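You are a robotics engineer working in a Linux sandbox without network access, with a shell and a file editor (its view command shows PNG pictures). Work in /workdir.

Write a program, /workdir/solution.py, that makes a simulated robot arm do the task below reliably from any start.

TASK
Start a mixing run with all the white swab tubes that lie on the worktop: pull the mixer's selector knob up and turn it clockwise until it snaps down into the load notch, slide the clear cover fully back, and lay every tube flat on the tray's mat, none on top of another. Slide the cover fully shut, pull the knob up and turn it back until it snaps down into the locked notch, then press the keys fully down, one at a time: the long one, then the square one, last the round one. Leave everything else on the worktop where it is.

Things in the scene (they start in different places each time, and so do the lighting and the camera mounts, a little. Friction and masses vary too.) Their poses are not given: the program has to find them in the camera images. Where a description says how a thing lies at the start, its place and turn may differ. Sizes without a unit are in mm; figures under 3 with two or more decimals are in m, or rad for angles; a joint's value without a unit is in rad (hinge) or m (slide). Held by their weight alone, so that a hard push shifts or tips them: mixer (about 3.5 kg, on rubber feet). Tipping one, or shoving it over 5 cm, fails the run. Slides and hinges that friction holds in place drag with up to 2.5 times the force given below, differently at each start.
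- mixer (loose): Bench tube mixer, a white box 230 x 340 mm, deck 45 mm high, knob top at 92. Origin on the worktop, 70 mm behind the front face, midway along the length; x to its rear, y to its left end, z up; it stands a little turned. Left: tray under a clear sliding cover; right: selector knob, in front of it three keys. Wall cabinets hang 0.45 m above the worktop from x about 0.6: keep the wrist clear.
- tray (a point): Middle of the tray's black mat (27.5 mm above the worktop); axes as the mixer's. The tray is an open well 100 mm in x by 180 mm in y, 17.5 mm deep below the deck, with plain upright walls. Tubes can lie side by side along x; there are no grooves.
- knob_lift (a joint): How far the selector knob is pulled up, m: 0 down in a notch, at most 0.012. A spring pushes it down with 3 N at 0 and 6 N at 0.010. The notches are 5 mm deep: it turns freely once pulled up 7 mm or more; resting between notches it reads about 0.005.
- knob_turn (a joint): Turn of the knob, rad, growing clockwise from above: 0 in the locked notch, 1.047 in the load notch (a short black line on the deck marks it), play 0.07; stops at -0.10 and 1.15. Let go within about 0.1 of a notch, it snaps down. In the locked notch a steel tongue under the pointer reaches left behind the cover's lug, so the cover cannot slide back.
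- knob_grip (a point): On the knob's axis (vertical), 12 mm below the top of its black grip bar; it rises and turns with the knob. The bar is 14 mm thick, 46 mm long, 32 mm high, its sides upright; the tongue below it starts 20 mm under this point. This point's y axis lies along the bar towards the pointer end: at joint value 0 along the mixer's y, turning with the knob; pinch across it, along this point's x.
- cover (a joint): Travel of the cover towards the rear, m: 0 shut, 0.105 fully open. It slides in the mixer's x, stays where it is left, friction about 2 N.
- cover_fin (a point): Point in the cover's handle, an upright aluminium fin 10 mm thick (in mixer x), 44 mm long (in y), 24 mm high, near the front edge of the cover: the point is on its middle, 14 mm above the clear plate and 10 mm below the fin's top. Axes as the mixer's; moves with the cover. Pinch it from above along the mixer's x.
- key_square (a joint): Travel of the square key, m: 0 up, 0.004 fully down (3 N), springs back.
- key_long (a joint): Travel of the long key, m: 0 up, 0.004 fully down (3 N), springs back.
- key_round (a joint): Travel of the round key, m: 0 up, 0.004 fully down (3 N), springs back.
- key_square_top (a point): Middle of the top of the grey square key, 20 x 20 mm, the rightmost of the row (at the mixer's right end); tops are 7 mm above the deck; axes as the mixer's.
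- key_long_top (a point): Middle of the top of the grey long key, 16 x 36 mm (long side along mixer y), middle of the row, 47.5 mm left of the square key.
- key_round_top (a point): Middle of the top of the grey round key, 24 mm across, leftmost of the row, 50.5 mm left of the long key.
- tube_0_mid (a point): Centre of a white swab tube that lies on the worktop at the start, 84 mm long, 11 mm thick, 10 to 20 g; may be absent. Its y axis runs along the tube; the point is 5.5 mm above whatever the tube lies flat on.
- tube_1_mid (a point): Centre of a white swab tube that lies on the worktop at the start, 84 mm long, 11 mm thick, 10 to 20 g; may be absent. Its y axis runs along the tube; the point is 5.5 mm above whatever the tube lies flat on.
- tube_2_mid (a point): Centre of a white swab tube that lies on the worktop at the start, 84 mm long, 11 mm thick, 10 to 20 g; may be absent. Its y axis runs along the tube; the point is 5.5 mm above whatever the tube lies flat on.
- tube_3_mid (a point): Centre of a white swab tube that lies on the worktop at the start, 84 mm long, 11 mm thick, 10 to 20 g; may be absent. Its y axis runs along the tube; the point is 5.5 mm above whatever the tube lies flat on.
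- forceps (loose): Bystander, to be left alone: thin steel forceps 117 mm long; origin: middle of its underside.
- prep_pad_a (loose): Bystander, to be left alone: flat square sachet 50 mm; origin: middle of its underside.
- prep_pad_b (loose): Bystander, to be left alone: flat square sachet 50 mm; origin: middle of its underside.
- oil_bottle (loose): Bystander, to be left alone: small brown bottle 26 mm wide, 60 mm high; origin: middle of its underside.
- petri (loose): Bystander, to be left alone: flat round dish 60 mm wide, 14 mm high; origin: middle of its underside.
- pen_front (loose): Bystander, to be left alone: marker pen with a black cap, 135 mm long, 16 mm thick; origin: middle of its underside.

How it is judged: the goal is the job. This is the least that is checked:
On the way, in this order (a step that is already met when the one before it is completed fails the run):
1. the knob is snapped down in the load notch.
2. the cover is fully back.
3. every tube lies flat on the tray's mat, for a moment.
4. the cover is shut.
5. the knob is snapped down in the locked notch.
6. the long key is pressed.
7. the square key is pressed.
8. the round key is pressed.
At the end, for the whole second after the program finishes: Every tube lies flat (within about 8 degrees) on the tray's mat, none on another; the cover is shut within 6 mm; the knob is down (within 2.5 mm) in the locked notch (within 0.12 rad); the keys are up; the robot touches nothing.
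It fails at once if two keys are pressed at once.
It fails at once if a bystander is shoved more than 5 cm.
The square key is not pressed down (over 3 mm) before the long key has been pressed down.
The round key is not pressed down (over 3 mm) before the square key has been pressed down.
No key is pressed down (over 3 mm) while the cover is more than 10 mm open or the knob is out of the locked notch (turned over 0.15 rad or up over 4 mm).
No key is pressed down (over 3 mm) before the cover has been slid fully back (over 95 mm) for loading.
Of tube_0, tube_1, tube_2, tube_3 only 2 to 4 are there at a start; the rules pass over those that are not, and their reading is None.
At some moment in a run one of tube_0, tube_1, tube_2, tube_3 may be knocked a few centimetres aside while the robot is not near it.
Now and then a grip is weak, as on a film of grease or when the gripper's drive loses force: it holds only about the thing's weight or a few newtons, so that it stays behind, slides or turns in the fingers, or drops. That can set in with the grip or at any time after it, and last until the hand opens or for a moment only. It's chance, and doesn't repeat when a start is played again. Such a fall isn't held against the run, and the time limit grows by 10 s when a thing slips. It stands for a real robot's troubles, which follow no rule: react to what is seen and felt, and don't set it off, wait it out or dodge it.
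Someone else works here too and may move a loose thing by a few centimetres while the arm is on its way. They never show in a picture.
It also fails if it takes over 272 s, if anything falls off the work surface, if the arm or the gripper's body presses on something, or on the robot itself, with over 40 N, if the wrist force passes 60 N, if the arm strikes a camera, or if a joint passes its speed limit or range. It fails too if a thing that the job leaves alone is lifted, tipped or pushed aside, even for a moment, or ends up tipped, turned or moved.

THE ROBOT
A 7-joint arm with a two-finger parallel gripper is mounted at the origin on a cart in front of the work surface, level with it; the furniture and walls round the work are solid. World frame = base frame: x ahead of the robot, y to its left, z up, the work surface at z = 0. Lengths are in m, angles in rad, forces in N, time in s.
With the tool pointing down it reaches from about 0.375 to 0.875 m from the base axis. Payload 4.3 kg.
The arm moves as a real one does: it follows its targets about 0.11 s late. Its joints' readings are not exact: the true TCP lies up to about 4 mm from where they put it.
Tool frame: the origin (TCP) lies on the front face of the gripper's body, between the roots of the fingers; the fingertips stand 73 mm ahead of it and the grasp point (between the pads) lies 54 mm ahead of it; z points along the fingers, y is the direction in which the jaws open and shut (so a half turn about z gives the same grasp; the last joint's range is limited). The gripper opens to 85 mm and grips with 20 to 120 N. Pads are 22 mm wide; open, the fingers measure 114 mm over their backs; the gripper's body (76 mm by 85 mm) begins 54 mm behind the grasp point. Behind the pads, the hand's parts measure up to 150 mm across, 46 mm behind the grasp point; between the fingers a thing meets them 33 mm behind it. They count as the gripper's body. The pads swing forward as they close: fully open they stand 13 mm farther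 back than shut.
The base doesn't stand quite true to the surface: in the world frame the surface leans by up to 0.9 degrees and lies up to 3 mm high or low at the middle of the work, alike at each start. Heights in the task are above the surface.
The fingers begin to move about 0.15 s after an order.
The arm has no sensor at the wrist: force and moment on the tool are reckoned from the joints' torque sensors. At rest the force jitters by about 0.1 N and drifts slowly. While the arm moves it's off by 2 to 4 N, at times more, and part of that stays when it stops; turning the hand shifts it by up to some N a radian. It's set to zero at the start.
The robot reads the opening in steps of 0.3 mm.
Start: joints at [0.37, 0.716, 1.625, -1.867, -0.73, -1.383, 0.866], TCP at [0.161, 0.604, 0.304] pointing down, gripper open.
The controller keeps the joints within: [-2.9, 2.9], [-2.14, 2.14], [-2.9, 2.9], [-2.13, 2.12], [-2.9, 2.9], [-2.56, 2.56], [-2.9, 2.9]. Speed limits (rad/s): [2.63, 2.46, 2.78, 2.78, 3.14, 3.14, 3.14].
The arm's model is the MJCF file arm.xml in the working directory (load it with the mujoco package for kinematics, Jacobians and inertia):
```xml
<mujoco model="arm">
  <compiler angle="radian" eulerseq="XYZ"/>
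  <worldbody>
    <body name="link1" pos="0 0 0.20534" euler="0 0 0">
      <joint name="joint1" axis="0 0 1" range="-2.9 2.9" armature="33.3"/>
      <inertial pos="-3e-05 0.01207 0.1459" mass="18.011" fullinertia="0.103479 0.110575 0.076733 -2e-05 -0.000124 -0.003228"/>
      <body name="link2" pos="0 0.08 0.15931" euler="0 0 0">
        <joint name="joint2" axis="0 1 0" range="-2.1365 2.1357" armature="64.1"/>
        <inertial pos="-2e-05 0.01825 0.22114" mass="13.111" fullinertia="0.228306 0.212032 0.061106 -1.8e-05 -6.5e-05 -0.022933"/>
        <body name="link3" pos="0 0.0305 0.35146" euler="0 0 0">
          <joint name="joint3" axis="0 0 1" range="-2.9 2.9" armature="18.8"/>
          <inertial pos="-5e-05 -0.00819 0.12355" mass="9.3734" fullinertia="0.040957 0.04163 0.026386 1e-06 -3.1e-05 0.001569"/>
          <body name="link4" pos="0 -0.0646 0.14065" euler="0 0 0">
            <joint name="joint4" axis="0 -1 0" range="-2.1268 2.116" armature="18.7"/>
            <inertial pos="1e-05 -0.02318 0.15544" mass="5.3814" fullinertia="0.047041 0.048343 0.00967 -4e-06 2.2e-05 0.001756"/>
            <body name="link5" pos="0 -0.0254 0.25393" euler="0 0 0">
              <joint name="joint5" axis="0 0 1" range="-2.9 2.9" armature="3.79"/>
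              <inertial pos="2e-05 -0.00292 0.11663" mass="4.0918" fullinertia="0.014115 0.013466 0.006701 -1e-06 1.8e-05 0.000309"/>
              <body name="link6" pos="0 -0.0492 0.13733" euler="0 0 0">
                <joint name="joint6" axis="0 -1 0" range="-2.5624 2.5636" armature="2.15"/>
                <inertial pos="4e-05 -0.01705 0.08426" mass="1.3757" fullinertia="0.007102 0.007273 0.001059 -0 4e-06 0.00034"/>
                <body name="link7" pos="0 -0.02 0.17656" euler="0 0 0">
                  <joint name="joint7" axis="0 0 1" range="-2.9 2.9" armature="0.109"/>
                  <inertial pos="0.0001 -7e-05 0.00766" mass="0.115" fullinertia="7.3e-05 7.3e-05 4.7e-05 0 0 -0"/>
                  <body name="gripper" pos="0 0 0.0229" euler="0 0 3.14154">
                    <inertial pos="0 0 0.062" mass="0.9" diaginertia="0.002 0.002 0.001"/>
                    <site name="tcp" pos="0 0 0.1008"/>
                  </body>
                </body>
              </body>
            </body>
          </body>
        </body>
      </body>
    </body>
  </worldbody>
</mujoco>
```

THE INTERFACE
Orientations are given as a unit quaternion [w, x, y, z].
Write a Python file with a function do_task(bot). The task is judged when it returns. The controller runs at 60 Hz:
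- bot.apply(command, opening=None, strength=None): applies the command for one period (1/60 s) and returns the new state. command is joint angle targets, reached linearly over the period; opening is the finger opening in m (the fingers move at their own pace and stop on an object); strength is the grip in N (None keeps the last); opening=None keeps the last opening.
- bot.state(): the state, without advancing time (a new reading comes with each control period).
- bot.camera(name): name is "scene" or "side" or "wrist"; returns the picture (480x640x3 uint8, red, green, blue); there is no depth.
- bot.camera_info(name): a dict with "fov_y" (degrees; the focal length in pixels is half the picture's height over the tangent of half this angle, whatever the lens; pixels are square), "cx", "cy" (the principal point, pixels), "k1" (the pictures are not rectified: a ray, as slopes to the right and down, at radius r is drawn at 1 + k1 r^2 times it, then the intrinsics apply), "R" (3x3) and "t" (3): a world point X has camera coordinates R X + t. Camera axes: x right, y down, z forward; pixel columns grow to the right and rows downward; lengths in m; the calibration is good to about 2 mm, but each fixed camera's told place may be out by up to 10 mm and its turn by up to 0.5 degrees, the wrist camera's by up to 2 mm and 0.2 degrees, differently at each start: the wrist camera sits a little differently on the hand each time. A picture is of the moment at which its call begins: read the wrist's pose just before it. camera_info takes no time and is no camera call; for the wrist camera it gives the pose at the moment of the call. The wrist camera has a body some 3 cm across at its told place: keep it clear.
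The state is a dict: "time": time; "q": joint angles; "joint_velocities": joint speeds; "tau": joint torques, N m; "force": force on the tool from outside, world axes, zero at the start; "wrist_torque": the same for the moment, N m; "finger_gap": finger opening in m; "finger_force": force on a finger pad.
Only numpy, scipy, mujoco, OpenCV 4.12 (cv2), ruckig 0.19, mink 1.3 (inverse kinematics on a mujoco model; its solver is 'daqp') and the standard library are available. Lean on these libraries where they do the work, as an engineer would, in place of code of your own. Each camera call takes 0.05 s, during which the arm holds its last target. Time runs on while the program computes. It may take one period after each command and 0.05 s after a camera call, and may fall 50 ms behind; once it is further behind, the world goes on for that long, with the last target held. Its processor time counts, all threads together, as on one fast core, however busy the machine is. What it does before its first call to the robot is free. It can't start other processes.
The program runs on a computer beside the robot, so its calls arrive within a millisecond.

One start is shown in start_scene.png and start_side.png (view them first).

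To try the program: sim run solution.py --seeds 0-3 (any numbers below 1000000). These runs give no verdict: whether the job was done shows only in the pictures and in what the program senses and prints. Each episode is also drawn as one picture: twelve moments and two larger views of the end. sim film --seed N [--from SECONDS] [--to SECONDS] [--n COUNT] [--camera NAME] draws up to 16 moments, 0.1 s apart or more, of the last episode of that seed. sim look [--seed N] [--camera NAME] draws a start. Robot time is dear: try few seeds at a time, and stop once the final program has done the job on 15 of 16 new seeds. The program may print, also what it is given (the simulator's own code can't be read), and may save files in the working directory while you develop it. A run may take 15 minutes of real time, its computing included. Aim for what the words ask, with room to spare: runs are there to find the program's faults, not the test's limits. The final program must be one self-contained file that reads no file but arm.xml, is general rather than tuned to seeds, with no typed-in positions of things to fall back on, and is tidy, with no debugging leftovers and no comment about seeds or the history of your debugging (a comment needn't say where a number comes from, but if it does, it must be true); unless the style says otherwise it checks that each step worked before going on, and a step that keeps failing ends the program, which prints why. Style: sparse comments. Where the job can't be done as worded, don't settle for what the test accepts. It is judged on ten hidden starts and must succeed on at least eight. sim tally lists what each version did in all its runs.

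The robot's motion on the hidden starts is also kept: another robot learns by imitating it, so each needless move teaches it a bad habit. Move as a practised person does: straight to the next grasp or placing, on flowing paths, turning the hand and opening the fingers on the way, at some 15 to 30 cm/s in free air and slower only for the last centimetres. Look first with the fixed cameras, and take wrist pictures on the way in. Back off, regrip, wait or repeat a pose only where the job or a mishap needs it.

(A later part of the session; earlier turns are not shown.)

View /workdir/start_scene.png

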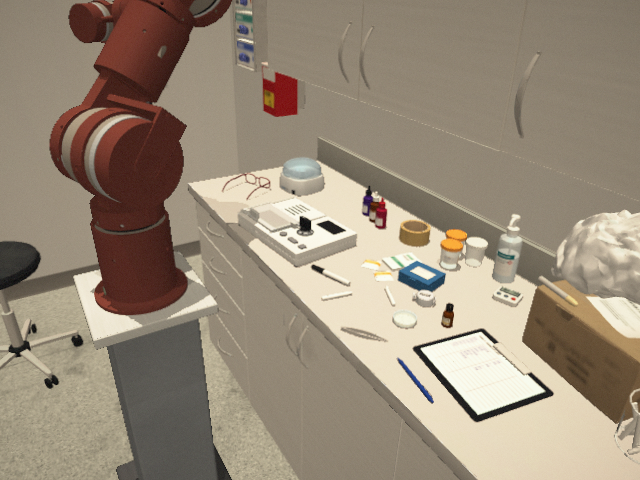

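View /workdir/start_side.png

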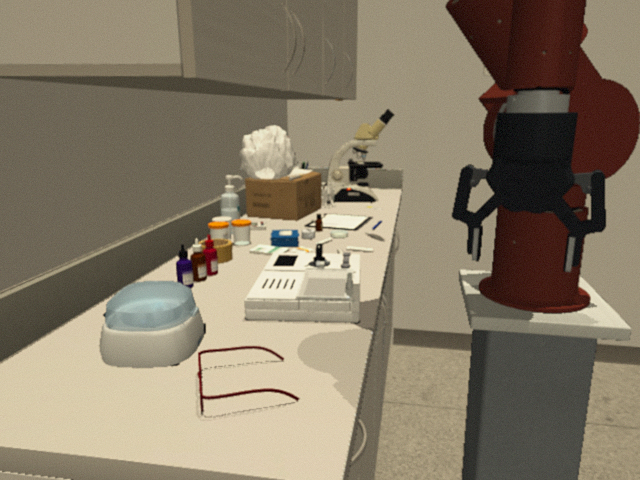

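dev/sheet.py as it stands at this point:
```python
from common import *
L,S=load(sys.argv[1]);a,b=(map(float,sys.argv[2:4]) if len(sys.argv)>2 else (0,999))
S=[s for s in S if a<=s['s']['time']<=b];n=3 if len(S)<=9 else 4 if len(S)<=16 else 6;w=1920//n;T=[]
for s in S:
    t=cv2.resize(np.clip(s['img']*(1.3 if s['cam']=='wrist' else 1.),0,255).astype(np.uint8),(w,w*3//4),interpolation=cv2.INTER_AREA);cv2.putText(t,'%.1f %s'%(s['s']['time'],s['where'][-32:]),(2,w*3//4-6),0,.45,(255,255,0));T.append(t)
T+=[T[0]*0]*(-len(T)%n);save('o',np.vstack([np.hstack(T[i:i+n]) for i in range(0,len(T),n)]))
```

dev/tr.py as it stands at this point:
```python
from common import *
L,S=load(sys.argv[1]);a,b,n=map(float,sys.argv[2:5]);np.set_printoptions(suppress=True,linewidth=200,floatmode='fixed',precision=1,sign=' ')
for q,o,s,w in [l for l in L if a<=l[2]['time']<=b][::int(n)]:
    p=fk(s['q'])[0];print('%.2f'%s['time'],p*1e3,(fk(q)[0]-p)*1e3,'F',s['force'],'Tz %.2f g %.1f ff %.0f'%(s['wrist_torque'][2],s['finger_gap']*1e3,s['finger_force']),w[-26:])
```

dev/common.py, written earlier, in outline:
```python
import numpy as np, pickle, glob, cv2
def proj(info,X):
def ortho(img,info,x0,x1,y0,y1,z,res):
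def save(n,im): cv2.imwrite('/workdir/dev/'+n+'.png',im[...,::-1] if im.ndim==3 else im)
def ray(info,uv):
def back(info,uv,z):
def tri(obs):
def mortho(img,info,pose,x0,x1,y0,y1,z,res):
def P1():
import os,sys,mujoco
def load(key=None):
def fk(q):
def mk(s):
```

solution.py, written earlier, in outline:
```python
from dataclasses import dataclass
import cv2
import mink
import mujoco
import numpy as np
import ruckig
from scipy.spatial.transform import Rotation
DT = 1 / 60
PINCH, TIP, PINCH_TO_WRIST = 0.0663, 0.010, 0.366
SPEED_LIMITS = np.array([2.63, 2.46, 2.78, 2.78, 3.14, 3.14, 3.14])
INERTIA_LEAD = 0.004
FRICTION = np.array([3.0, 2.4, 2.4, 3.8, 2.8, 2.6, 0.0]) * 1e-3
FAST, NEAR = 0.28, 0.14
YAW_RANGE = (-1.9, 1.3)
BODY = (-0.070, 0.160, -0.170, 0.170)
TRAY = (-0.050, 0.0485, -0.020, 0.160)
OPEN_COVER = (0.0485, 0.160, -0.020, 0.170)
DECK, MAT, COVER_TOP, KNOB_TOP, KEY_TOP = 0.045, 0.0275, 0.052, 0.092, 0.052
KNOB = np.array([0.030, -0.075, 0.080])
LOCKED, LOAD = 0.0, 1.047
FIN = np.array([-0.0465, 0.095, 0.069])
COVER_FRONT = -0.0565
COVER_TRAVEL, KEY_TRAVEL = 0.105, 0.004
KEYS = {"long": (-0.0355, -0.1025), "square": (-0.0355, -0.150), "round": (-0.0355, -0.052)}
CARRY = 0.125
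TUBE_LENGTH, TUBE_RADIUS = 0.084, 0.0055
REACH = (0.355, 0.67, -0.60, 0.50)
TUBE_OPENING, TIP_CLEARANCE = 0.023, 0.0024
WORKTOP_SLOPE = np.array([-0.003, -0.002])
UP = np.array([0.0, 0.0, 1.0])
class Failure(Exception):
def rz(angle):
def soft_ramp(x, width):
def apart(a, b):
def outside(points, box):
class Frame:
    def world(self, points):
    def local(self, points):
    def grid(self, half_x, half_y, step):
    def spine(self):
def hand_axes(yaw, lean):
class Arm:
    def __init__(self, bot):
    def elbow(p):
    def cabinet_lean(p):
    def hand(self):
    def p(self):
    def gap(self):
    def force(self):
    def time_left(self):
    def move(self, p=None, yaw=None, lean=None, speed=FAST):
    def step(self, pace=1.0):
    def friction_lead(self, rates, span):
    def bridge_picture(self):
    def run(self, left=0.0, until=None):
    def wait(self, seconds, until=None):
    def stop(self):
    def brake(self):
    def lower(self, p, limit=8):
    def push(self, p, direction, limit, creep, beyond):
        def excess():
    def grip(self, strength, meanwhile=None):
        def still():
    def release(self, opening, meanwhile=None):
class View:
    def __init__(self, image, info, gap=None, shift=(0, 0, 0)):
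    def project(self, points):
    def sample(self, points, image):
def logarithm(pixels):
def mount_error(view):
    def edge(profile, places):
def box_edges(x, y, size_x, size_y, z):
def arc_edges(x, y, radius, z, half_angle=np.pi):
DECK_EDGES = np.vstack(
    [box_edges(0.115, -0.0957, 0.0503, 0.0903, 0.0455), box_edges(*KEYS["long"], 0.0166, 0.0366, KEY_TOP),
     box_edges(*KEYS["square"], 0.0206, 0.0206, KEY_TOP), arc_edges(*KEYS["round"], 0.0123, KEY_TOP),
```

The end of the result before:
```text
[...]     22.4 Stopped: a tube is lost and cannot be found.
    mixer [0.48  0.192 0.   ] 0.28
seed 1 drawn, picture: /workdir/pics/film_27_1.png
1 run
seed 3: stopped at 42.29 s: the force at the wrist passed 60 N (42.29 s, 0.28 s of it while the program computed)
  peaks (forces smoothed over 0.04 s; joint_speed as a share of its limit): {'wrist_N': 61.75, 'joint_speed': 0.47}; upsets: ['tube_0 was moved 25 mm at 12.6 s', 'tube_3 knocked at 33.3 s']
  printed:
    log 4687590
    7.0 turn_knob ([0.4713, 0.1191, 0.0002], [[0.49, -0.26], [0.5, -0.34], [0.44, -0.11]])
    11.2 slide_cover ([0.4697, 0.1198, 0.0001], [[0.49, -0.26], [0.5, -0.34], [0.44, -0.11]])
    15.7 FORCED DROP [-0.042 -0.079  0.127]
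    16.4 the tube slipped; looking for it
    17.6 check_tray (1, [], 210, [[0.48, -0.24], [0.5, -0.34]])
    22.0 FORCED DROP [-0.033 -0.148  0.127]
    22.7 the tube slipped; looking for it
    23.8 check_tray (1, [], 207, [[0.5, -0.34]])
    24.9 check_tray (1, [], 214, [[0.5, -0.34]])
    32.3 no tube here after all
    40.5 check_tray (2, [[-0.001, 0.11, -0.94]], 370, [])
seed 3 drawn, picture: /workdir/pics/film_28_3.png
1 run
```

```bash
cd /workdir/dev && python sheet.py 4898421 15 24; cp o.png o1.png;  python sheet.py 4687590 15 43; python tr.py 4687590 41 43 4
```

View /workdir/dev/o1.png

View /workdir/dev/o.png

```text
41.00 [ 442.7  245.8  125.9] [-6.6 -1.0 -2.1] F [ 0.6 -2.6 -2.0] Tz -0.10 g 41.9 ff 0 load/pick/reach_for
41.07 [ 440.9  246.0  126.1] [-6.7 -0.9 -2.1] F [ 0.2 -2.1 -1.7] Tz -0.09 g 41.9 ff 0 load/pick/reach_for
41.13 [ 438.8  245.8  126.1] [-6.3 -0.5 -2.1] F [ 0.7 -3.1 -1.4] Tz -0.12 g 41.9 ff 0 load/pick/reach_for
41.20 [ 436.5  245.8  126.3] [-5.9 -0.2 -2.2] F [ 2.1 -2.6 -2.8] Tz -0.06 g 41.9 ff 0 load/pick/reach_for
41.27 [ 434.4  246.0  126.5] [-5.6 -0.1 -2.4] F [ 0.9 -2.5 -2.5] Tz -0.06 g 41.9 ff 0 load/pick/reach_for
41.33 [ 432.4  246.2  126.9] [-5.3 -0.3 -2.8] F [ 1.9 -1.7 -2.8] Tz 0.00 g 41.9 ff 0 load/pick/reach_for
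41.45 [ 429.5  246.8  127.3] [-4.2 -1.4 -4.9] F [ 1.7 -2.7 -2.4] Tz -0.03 g 41.9 ff 0 load/pick/reach_for
41.52 [ 428.4  246.8  127.0] [-1.9 -4.2 -6.4] F [ 0.1 -2.5 -1.9] Tz -0.06 g 41.9 ff 0 load/pick/reach_for
41.58 [ 428.4  246.0  125.6] [ 0.4 -2.9 -6.2] F [ 1.1 -2.0 -1.7] Tz 0.00 g 41.9 ff 0 load/pick/reach_for
41.65 [ 429.3  245.1  123.8] [ 4.1 -4.9 -9.1] F [-1.3 -0.8 -0.2] Tz -0.06 g 41.9 ff 0 h_for/sight/bridge_picture
41.77 [ 434.6  243.0  118.6] [  3.8  -6.4 -12.5] F [-2.0 -1.9 -0.1] Tz -0.12 g 41.9 ff 0 load/pick/reach_for/lower
41.83 [ 438.6  240.8  112.9] [  2.7  -6.7 -14.5] F [-1.5 -2.0  1.2] Tz -0.10 g 41.9 ff 0 load/pick/reach_for/lower
41.90 [ 441.8  237.6  104.6] [  1.4  -4.6 -15.1] F [-1.6 -2.5  1.7] Tz -0.14 g 36.1 ff 0 load/pick/reach_for/lower
41.97 [ 443.6  234.4   94.8] [  1.2  -2.7 -14.5] F [-1.5 -2.9  0.8] Tz -0.13 g 26.1 ff 0 load/pick/reach_for/lower
42.03 [ 445.0  231.1   84.5] [  0.7  -0.3 -13.2] F [-0.5 -2.7 -0.6] Tz -0.09 g 23.2 ff 0 load/pick/reach_for/lower
42.10 [ 445.9  229.1   74.4] [  0.1   1.5 -11.3] F [ 0.1 -4.3 -1.5] Tz -0.11 g 22.9 ff 0 load/pick/reach_for/lower
42.17 [ 445.7  229.2   64.9] [ 0.3  1.4 -9.0] F [-0.9 -3.0 -0.2] Tz -0.11 g 22.9 ff 0 load/pick/reach_for/lower
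42.23 [ 445.5  229.4   56.7] [ 0.6  1.1 -7.0] F [-0.4 -3.9  3.2] Tz -0.12 g 22.9 ff 3 load/pick/reach_for/lower
```

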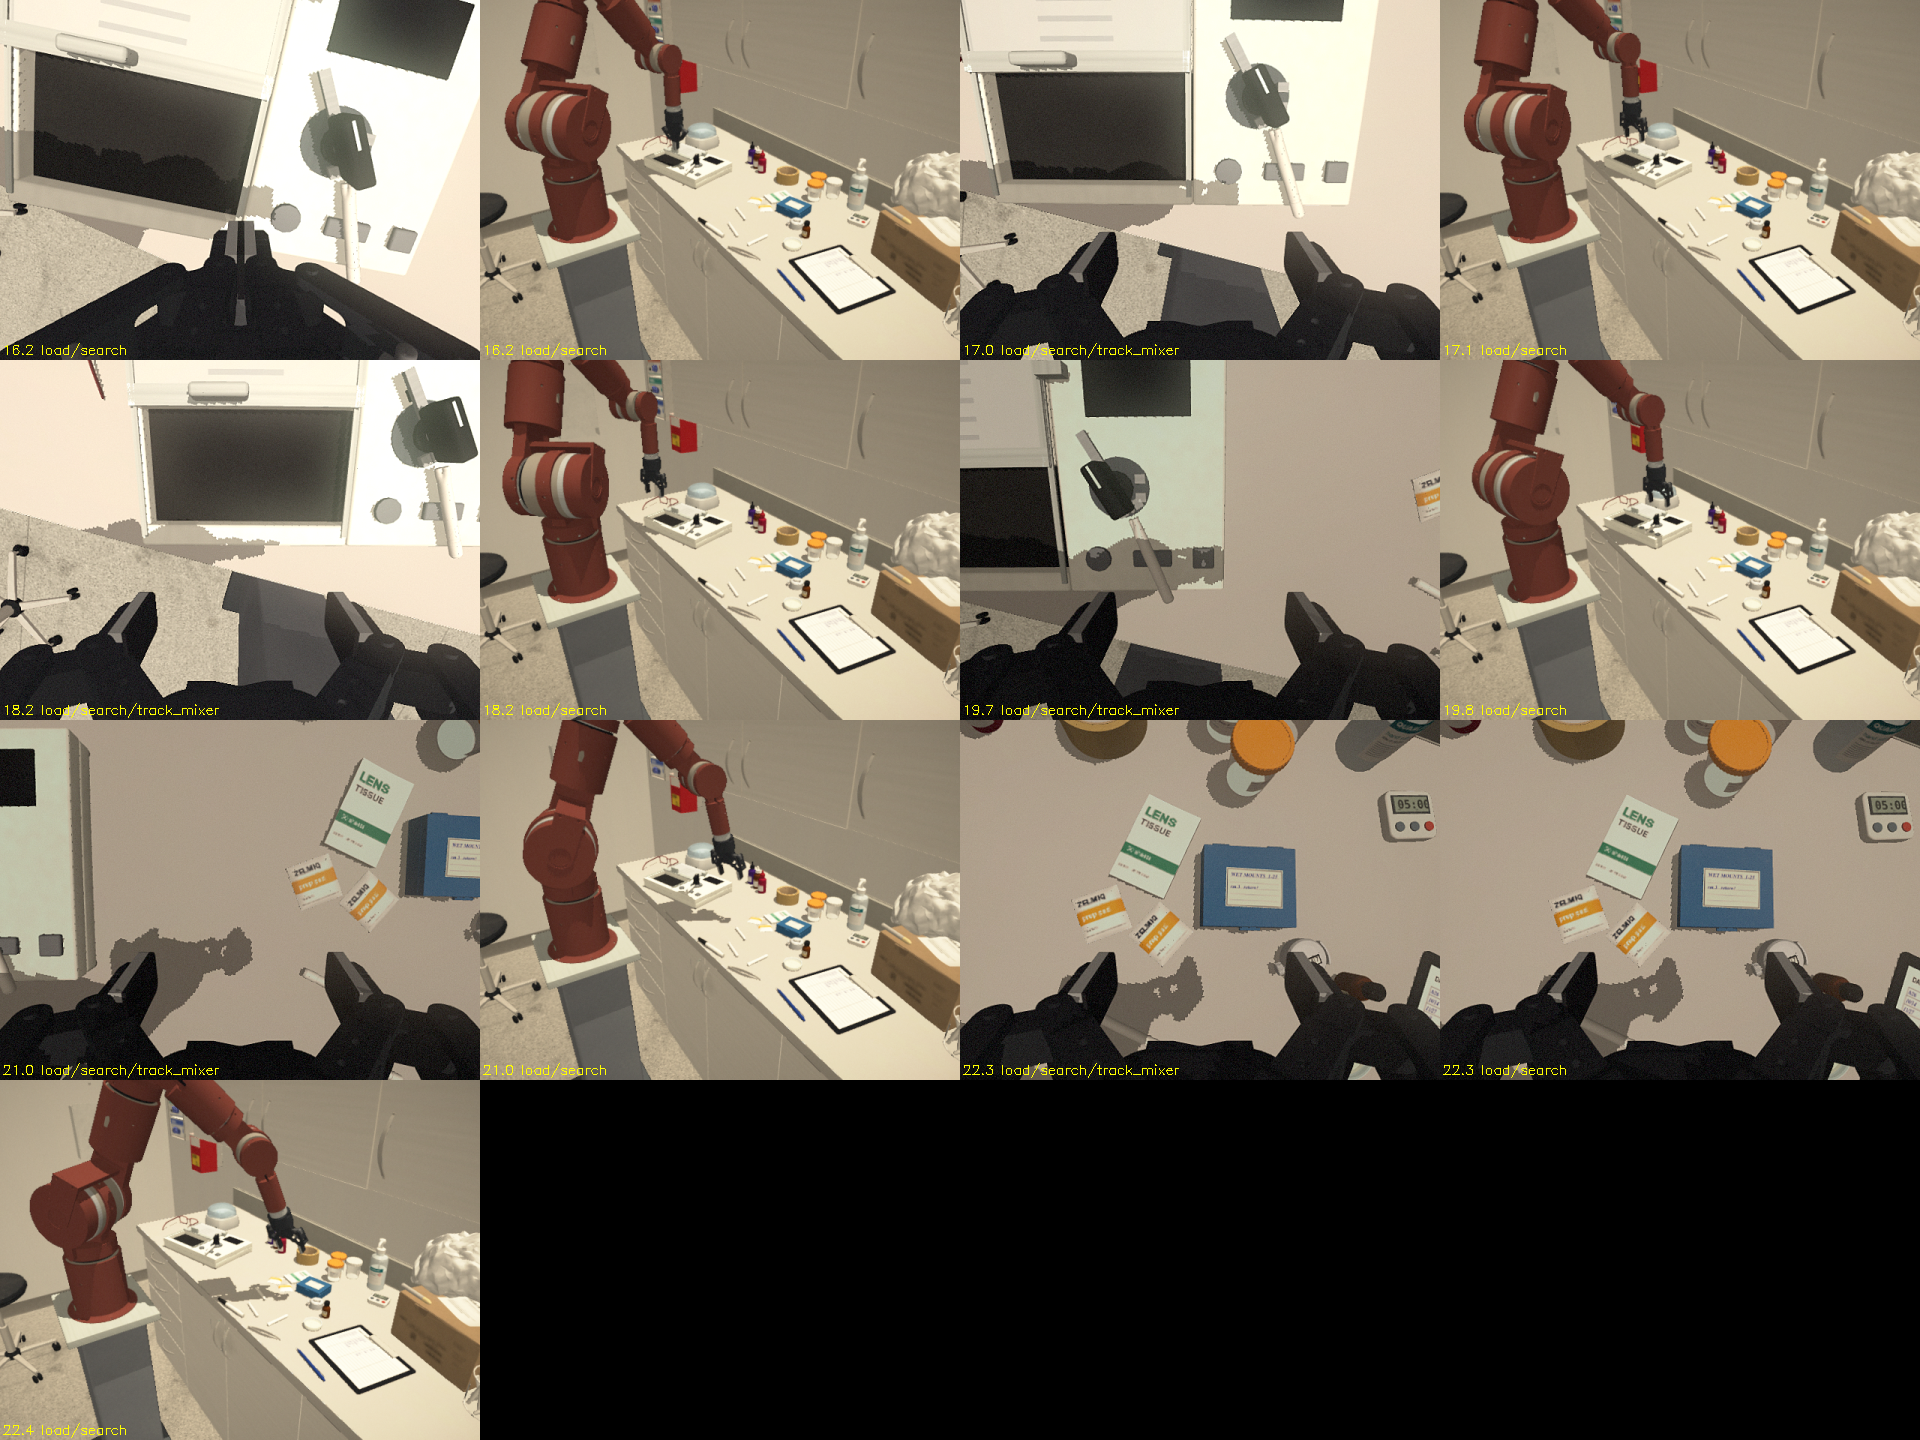

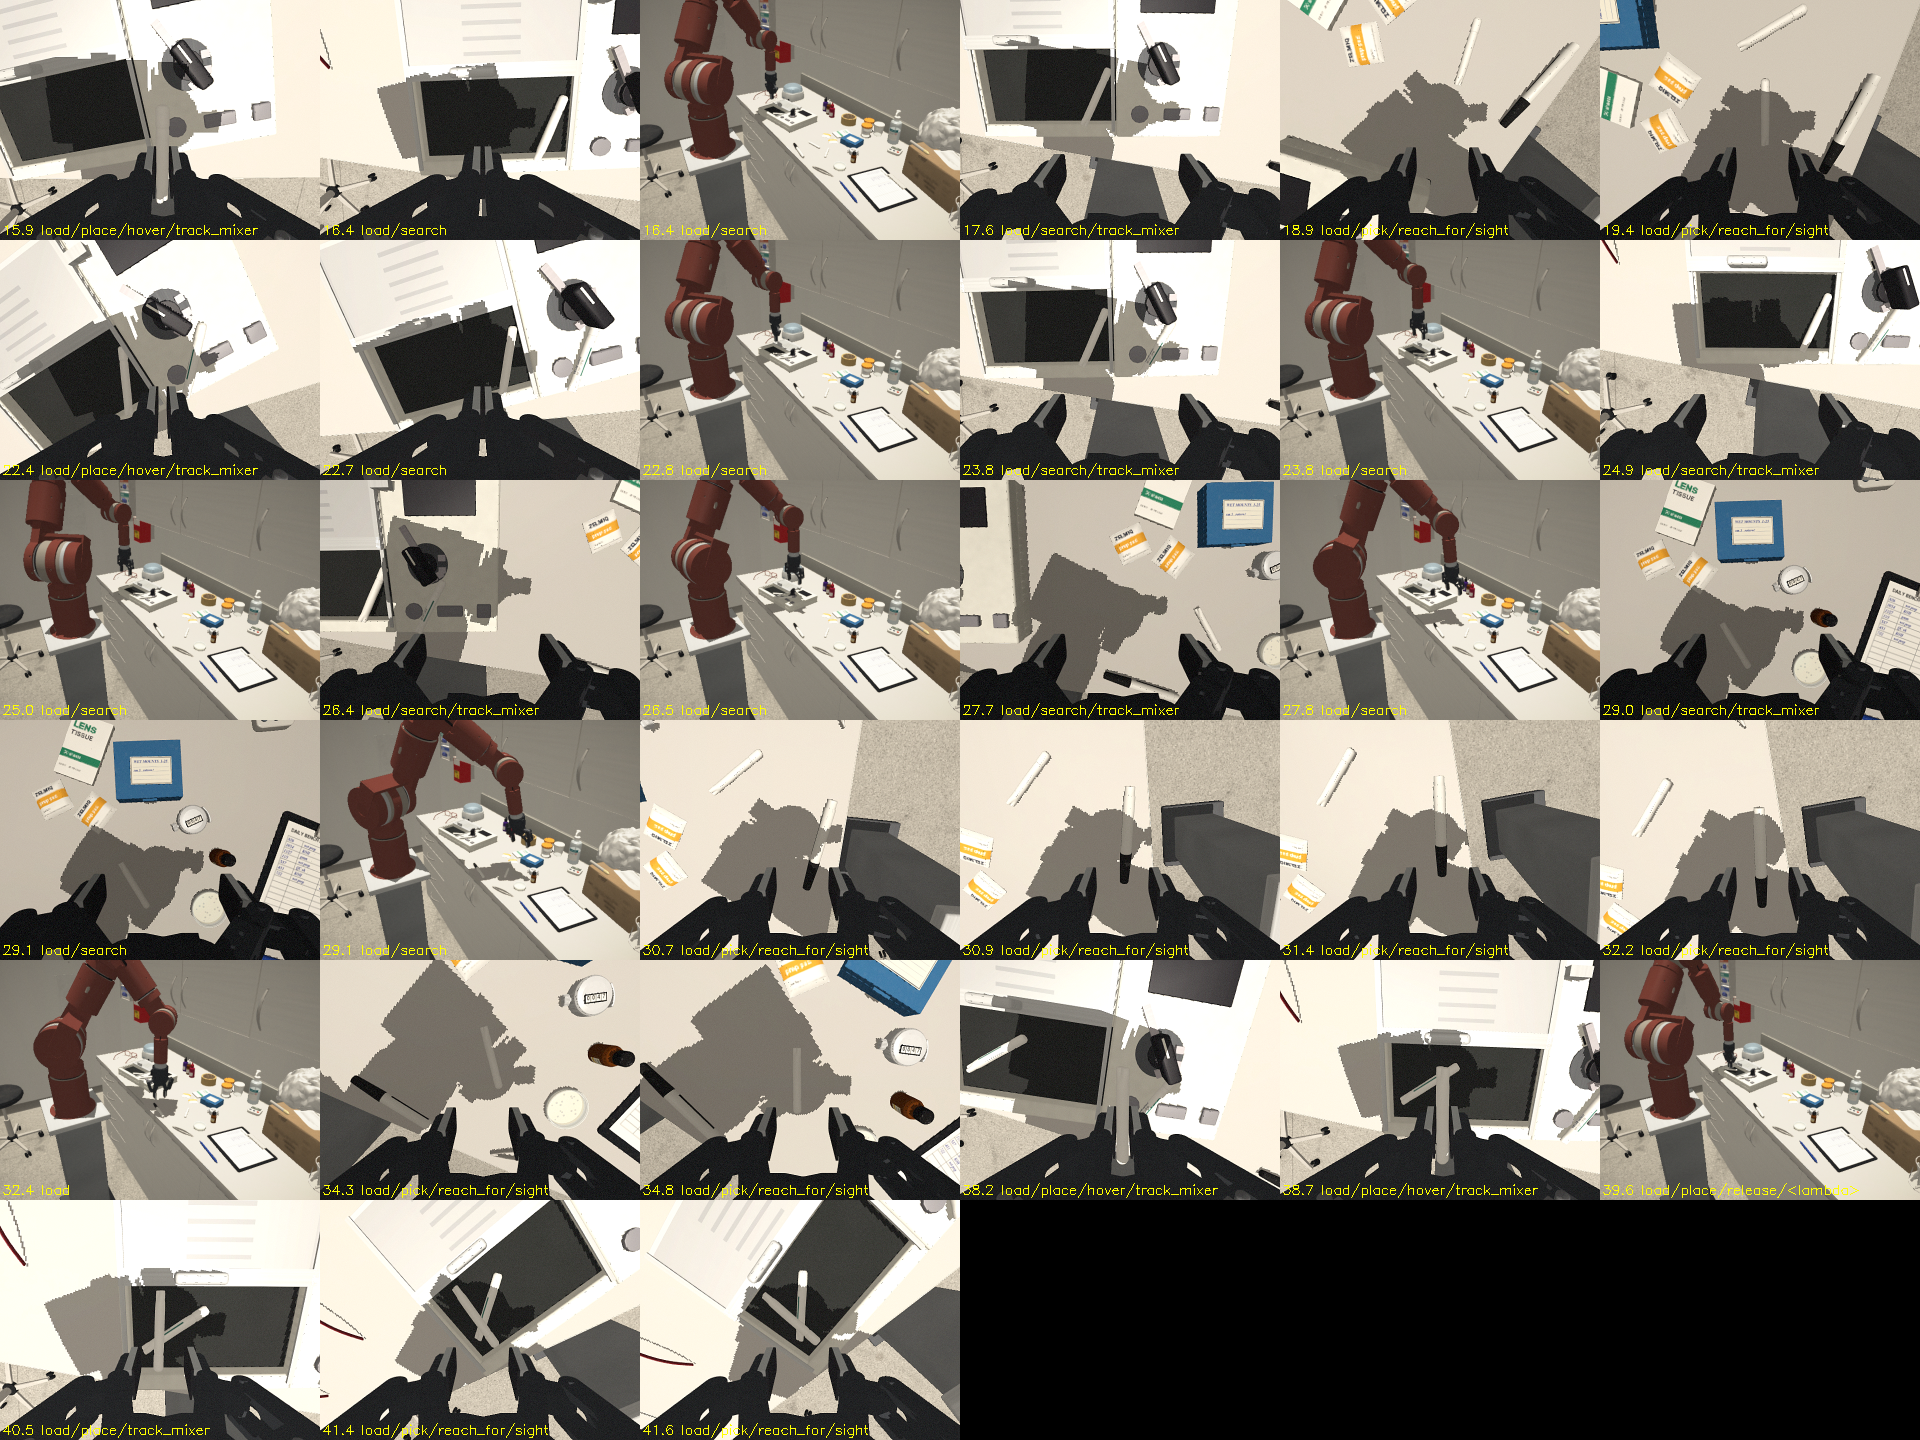

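```bash
cd /workdir/dev && cp logs/4898421.pkl logs/d1.pkl; cp logs/4687590.pkl logs/d3.pkl; cat > dk.py <<'E'
from common import *
import solution as X
T=[]
for key,ts in (('d1',(16.2,17.0,18.2,19.7)),('d3',(22.7,23.8,24.9,26.4))):
  L,S=load(key)
  for t in ts:
    s=min([s for s in S if s['cam']=='wrist'],key=lambda s:abs(s['s']['time']-t));v=mk(s);m=X.Frame(*s['mixer']);m=X.fit_mixer(v,m,True) or m
    rgb,fr=v.sample(X.Frame(m.world([0.0,-.09,.053]),m.yaw).grid(.1,.09,.0008),v.image);c=cv2.GaussianBlur(X.logarithm(rgb),(5,5),0)
    g=lambda a,k:cv2.cvtColor(np.clip(128+k*(a-np.median(a)),0,255).astype(np.uint8),cv2.COLOR_GRAY2RGB)
    b=c.mean(2);T.append(np.vstack([rgb,g(c[...,0]-c[...,1],2000),g(c[...,2]-c[...,1],2000),g(b-cv2.medianBlur((b*40).astype(np.uint8),31)/40,900)]))
save('o',np.hstack(T))
E
python dk.py
```

View /workdir/dev/o.png

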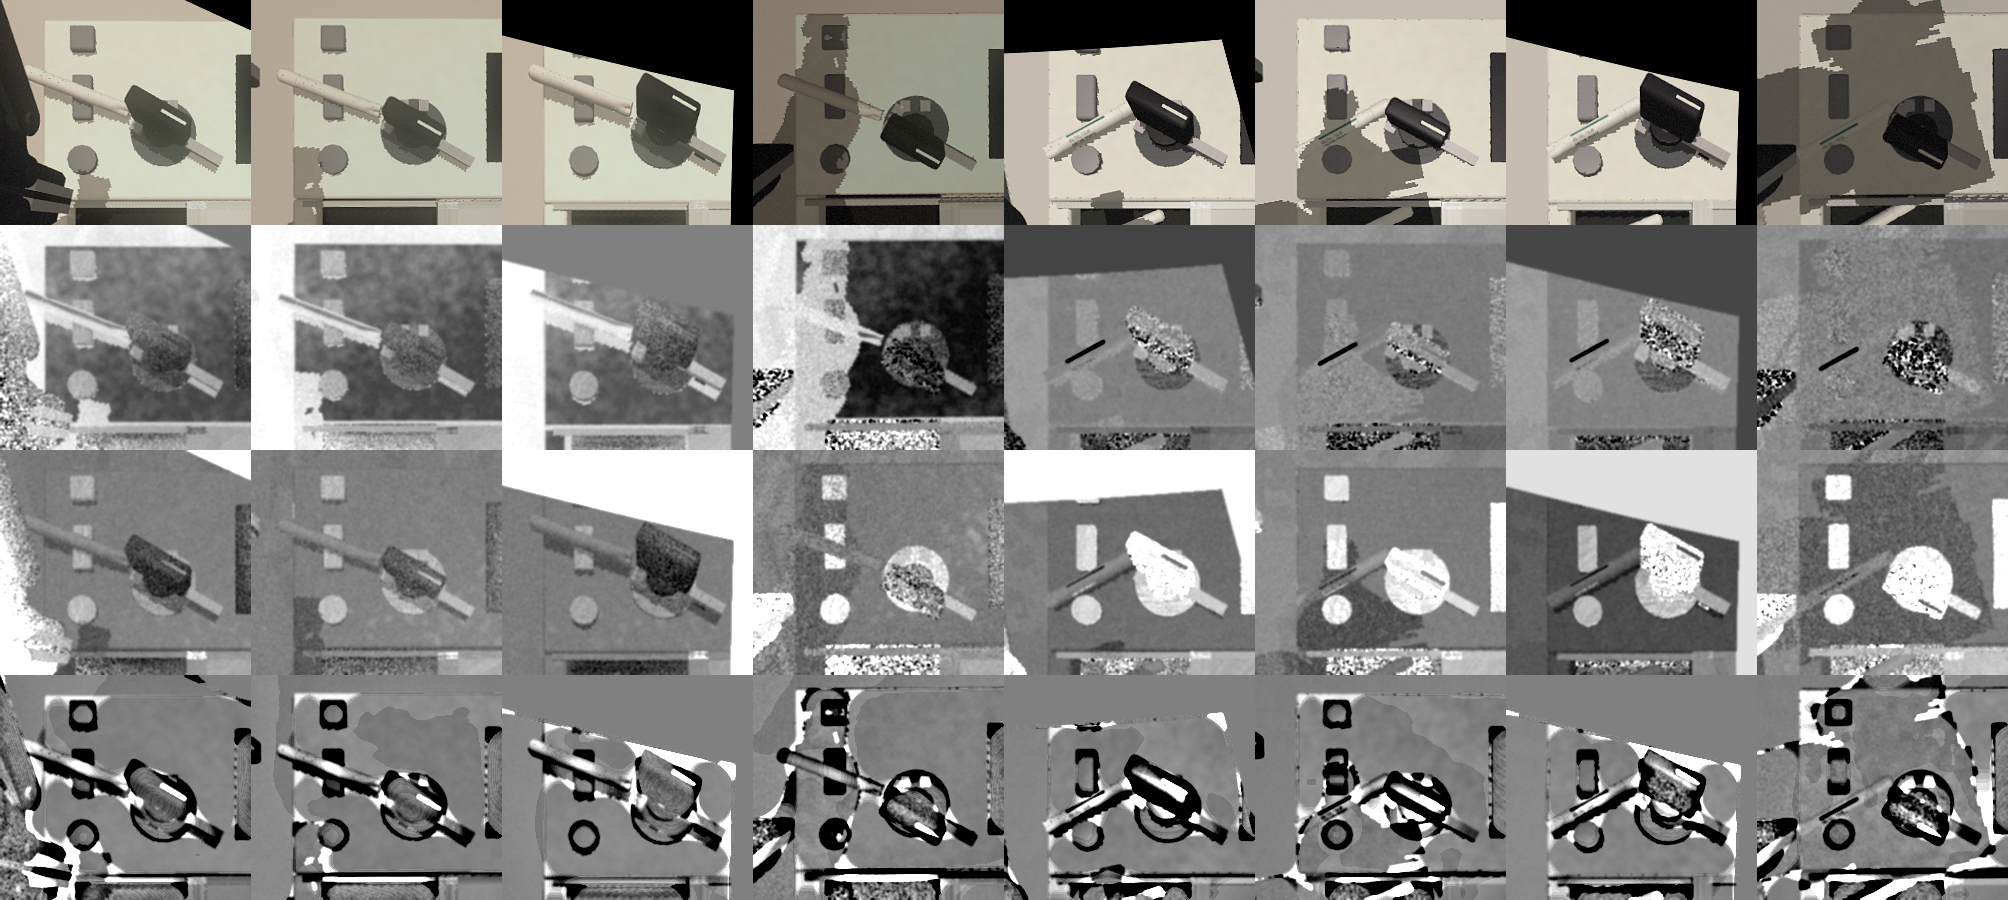

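```bash
cd /workdir/dev && cat > te.py <<'E'
from common import *
import solution as X,time
from solution import *
def twin(view,mixer):
    points=Frame(mixer.world([0.01,-0.09,DECK+0.008]),mixer.yaw).grid(0.115,0.12,0.001)
    rgb,free=view.sample(points,view.image)
    shade=cv2.GaussianBlur(logarithm(rgb[...,2]),(0,0),1.0)
    gy,gx=np.gradient(shade);free=cv2.erode(free.astype(np.uint8),np.ones((7,7)))
    h,w=shade.shape;best=(0,None)
    local=mixer.local(points)
    square=(outside(local,(BODY[0]+.006,0.085,BODY[2]+.006,TRAY[2]-.002))<0)
    for angle in np.arange(0,np.pi,np.pi/60):
        c,s=np.cos(angle),np.sin(angle)
        across,along=cv2.blur(gy*c-gx*s,(1,1)),abs(gx*c+gy*s)
        ev=np.float32(np.clip((abs(across)-2.5*along)/TH,0,1))*free
        if abs(np.sin(2*angle))<0.3: ev*=square
        turn=cv2.getRotationMatrix2D((w/2,h/2),np.degrees(angle),1)
        ev=cv2.warpAffine(ev,turn,(w,h))
        ev=cv2.blur(ev,(7,3))
        score=cv2.blur(np.minimum(np.roll(ev,5,0),np.roll(ev,-5,0)),(79,1))
        r,k=np.unravel_index(score.argmax(),score.shape)
        if score[r,k]>best[0]:
            u,v=cv2.invertAffineTransform(turn)@[k,r,1]
            best=score[r,k],Frame(points[round(np.clip(v,0,h-1)),round(np.clip(u,0,w-1))],mixer.yaw+angle)
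    return best
TH=float(sys.argv[1]);T=[]
J=[('d1',t) for t in (16.2,17.0,18.2,19.7)]+[('d3',t) for t in (22.7,23.8,24.9,26.4,15.9,16.4,17.6)]+[('o4804404',44.8),('o4804404',31.0),('o4898421',29.6),('o4898421',40.9),('4819787',16.2),('4757494',36),('4757494',44.8),('o4702155',17.1),('o4702155',36.7),('o4702155',45.7)]
C={}
for key,t in J:
    L,S=C[key]=C.get(key) or load(key)
    s=min([s for s in S if s['cam']=='wrist'],key=lambda s:abs(s['s']['time']-t));v=mk(s);m=X.Frame(*s['mixer']);m=X.fit_mixer(v,m,True) or m
    t0=time.time();sc,tb=twin(v,m);t0=time.time()-t0;im=s['img'].copy();u,r=v.project(tb.spine());cv2.line(im,(int(u[0]),int(r[0])),(int(u[-1]),int(r[-1])),(255,0,0),2)
    im=cv2.resize(im,(320,240),interpolation=cv2.INTER_AREA);cv2.putText(im,'%.2f %s'%(sc,m.local(tb.p)[:2].round(3)),(2,235),0,.55,(255,255,0));T.append(im)
print(t0);T+=[T[0]*0]*(-len(T)%6);save('o',np.vstack([np.hstack(T[i:i+6]) for i in range(0,len(T),6)]))
E
python te.py 0.005; cat > wk.py <<'E'
from common import *
for key in sys.argv[1:]:
  L,S=load(key);t0=None;fl=False
  for q,o,s,w in L:
    if o!=0: t0=None;fl=False;continue
    if t0 is None and s['finger_force']>18 and s['finger_gap']>.005:t0=s['time']
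    if t0 and not fl and (s['finger_force']<12 or s['finger_gap']<.0098): fl=True;print(key,'%.1f'%s['time'],'after %.2f'%(s['time']-t0),w,'z %.0f'%(fk(s['q'])[0][2]*1e3),'ff %.0f gap %.1f'%(s['finger_force'],s['finger_gap']*1e3))
E
python wk.py 1 o4702155 o4804404 o4898421 4804404 4819787 4757494 4760730
```

View /workdir/dev/o.png

```text
0.035546064376831055
1 60.2 after 2.28 load/place/hover/head z 130 ff 2 gap 10.6
o4702155 22.6 after 0.27 load/place/rise z 16 ff 6 gap 10.6
4804404 16.2 after 0.35 load/place/rise z 20 ff 7 gap 10.6
4819787 15.2 after 0.82 load/place/hover z 96 ff 9 gap 10.6
4757494 15.3 after 0.27 load/place/rise z 17 ff 7 gap 10.6
4757494 31.1 after 0.27 load/place/rise z 16 ff 9 gap 10.6
```

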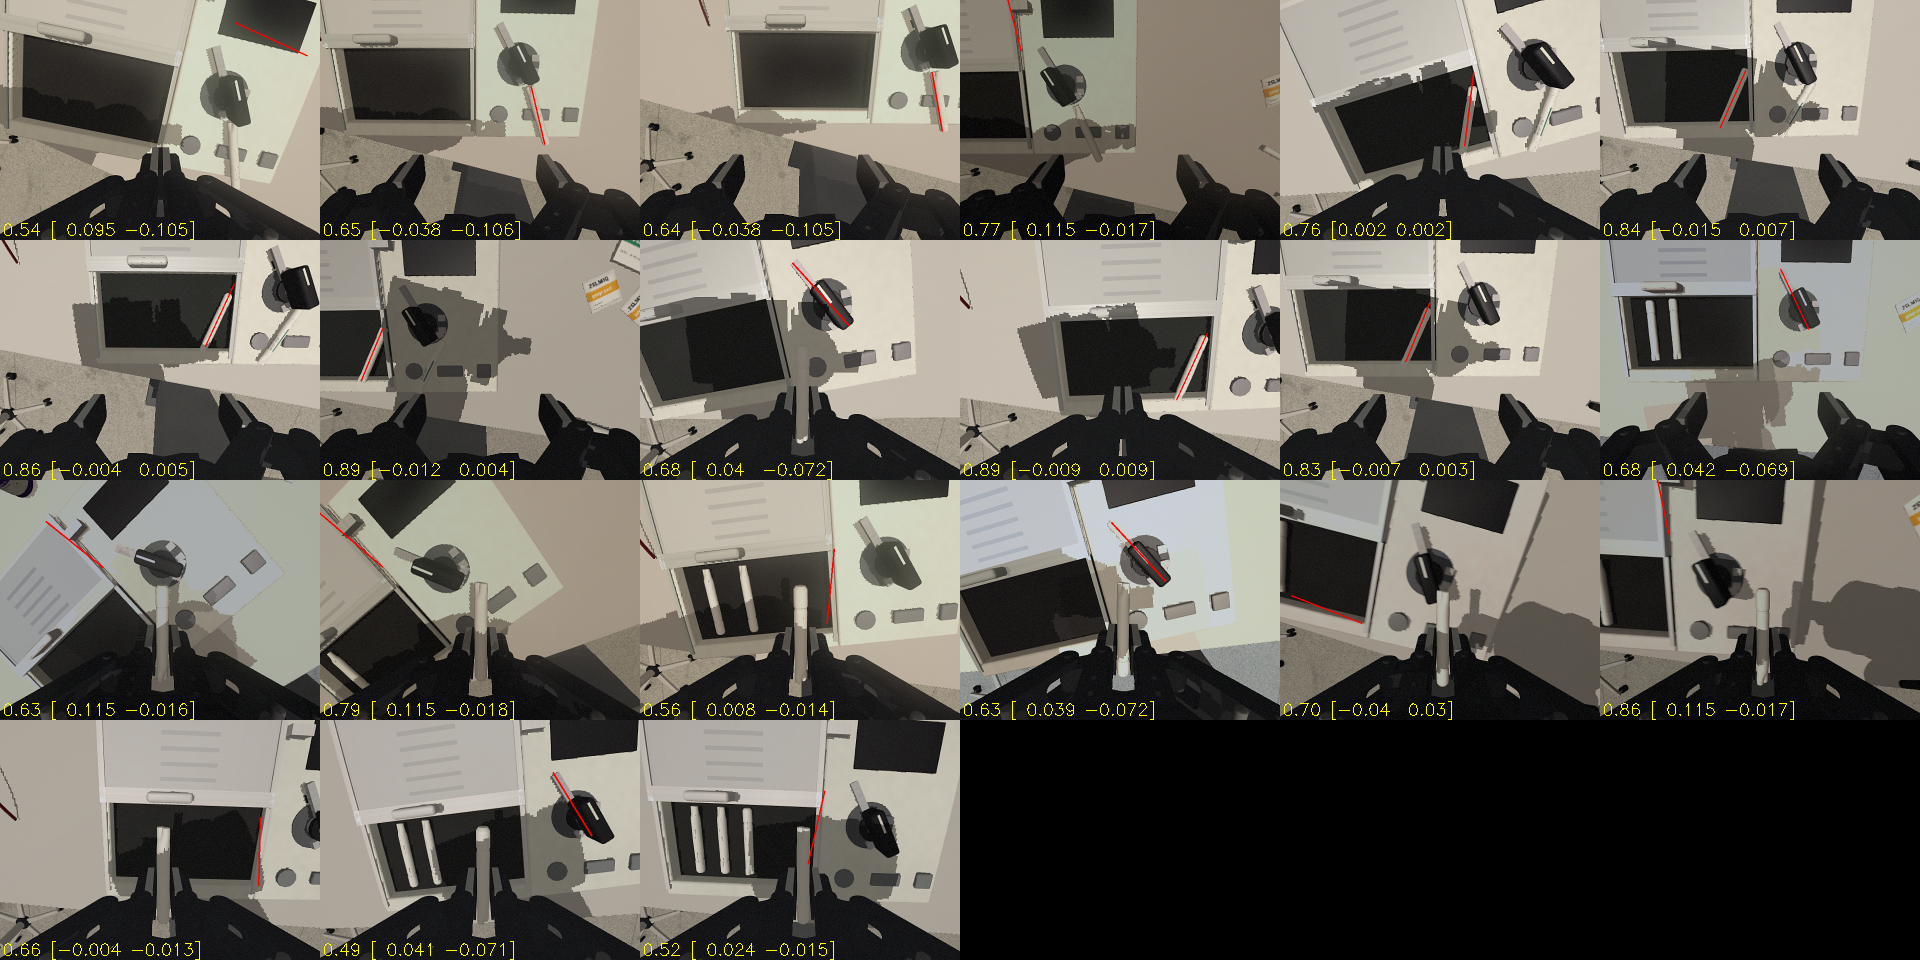

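```bash
cd /workdir/dev && python - <<'E'
s=open('te.py').read()
a=s.index('def twin');b=s.index('TH=float')
s=s[:a]+'''def twin(view,mixer):
    local=Frame(np.array([0.01,-0.11,DECK+0.008]),0.).grid(0.115,0.10,0.001)
    rgb,free=view.sample(mixer.world(local),view.image)
    shade=cv2.GaussianBlur(logarithm(rgb[...,2]),(0,0),0.8)
    gy,gx=np.gradient(shade);free=cv2.erode(free.astype(np.uint8),np.ones((7,7)))*(local[...,1]<TRAY[2]-0.003)
    h,w=shade.shape;best=(0,None)
    pale=np.float32(shade>np.median(shade[free>0])-1.0)*(np.linalg.norm(local[...,:2]-KNOB[:2],axis=2)>0.02)
    inner=outside(local,(BODY[0]+.006,0.083,BODY[2]+.006,0))<0
    for angle in np.arange(0,np.pi,np.pi/60):
        c,s=np.cos(angle),np.sin(angle)
        across,along=abs(gy*c-gx*s),abs(gx*c+gy*s)
        ev=np.clip((across-2*along)/TH,0,1)*free*(inner|(abs(np.sin(2*angle))>0.3))
        turn=cv2.getRotationMatrix2D((w/2,h/2),np.degrees(angle),1)
        ev,mid=cv2.split(cv2.warpAffine(np.float32(np.dstack([ev,pale])),turn,(w,h)))
        ev=cv2.dilate(cv2.blur(ev,(7,1)),np.ones((3,1)))
        score=cv2.blur(np.minimum(np.roll(ev,5,0),np.roll(ev,-5,0))*mid,(81,3))
        r,k=np.unravel_index(score.argmax(),score.shape)
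        if score[r,k]>best[0]:
            u,v=cv2.invertAffineTransform(turn)@[k,r,1]
            best=score[r,k],Frame(mixer.world(local[0,0]+[u*.001,v*.001,0]),mixer.yaw+angle)
    return best
'''+s[b:]
open('te.py','w').write(s)
E
python te.py 0.012
```

View /workdir/dev/o.png

```text
0.04170393943786621
```

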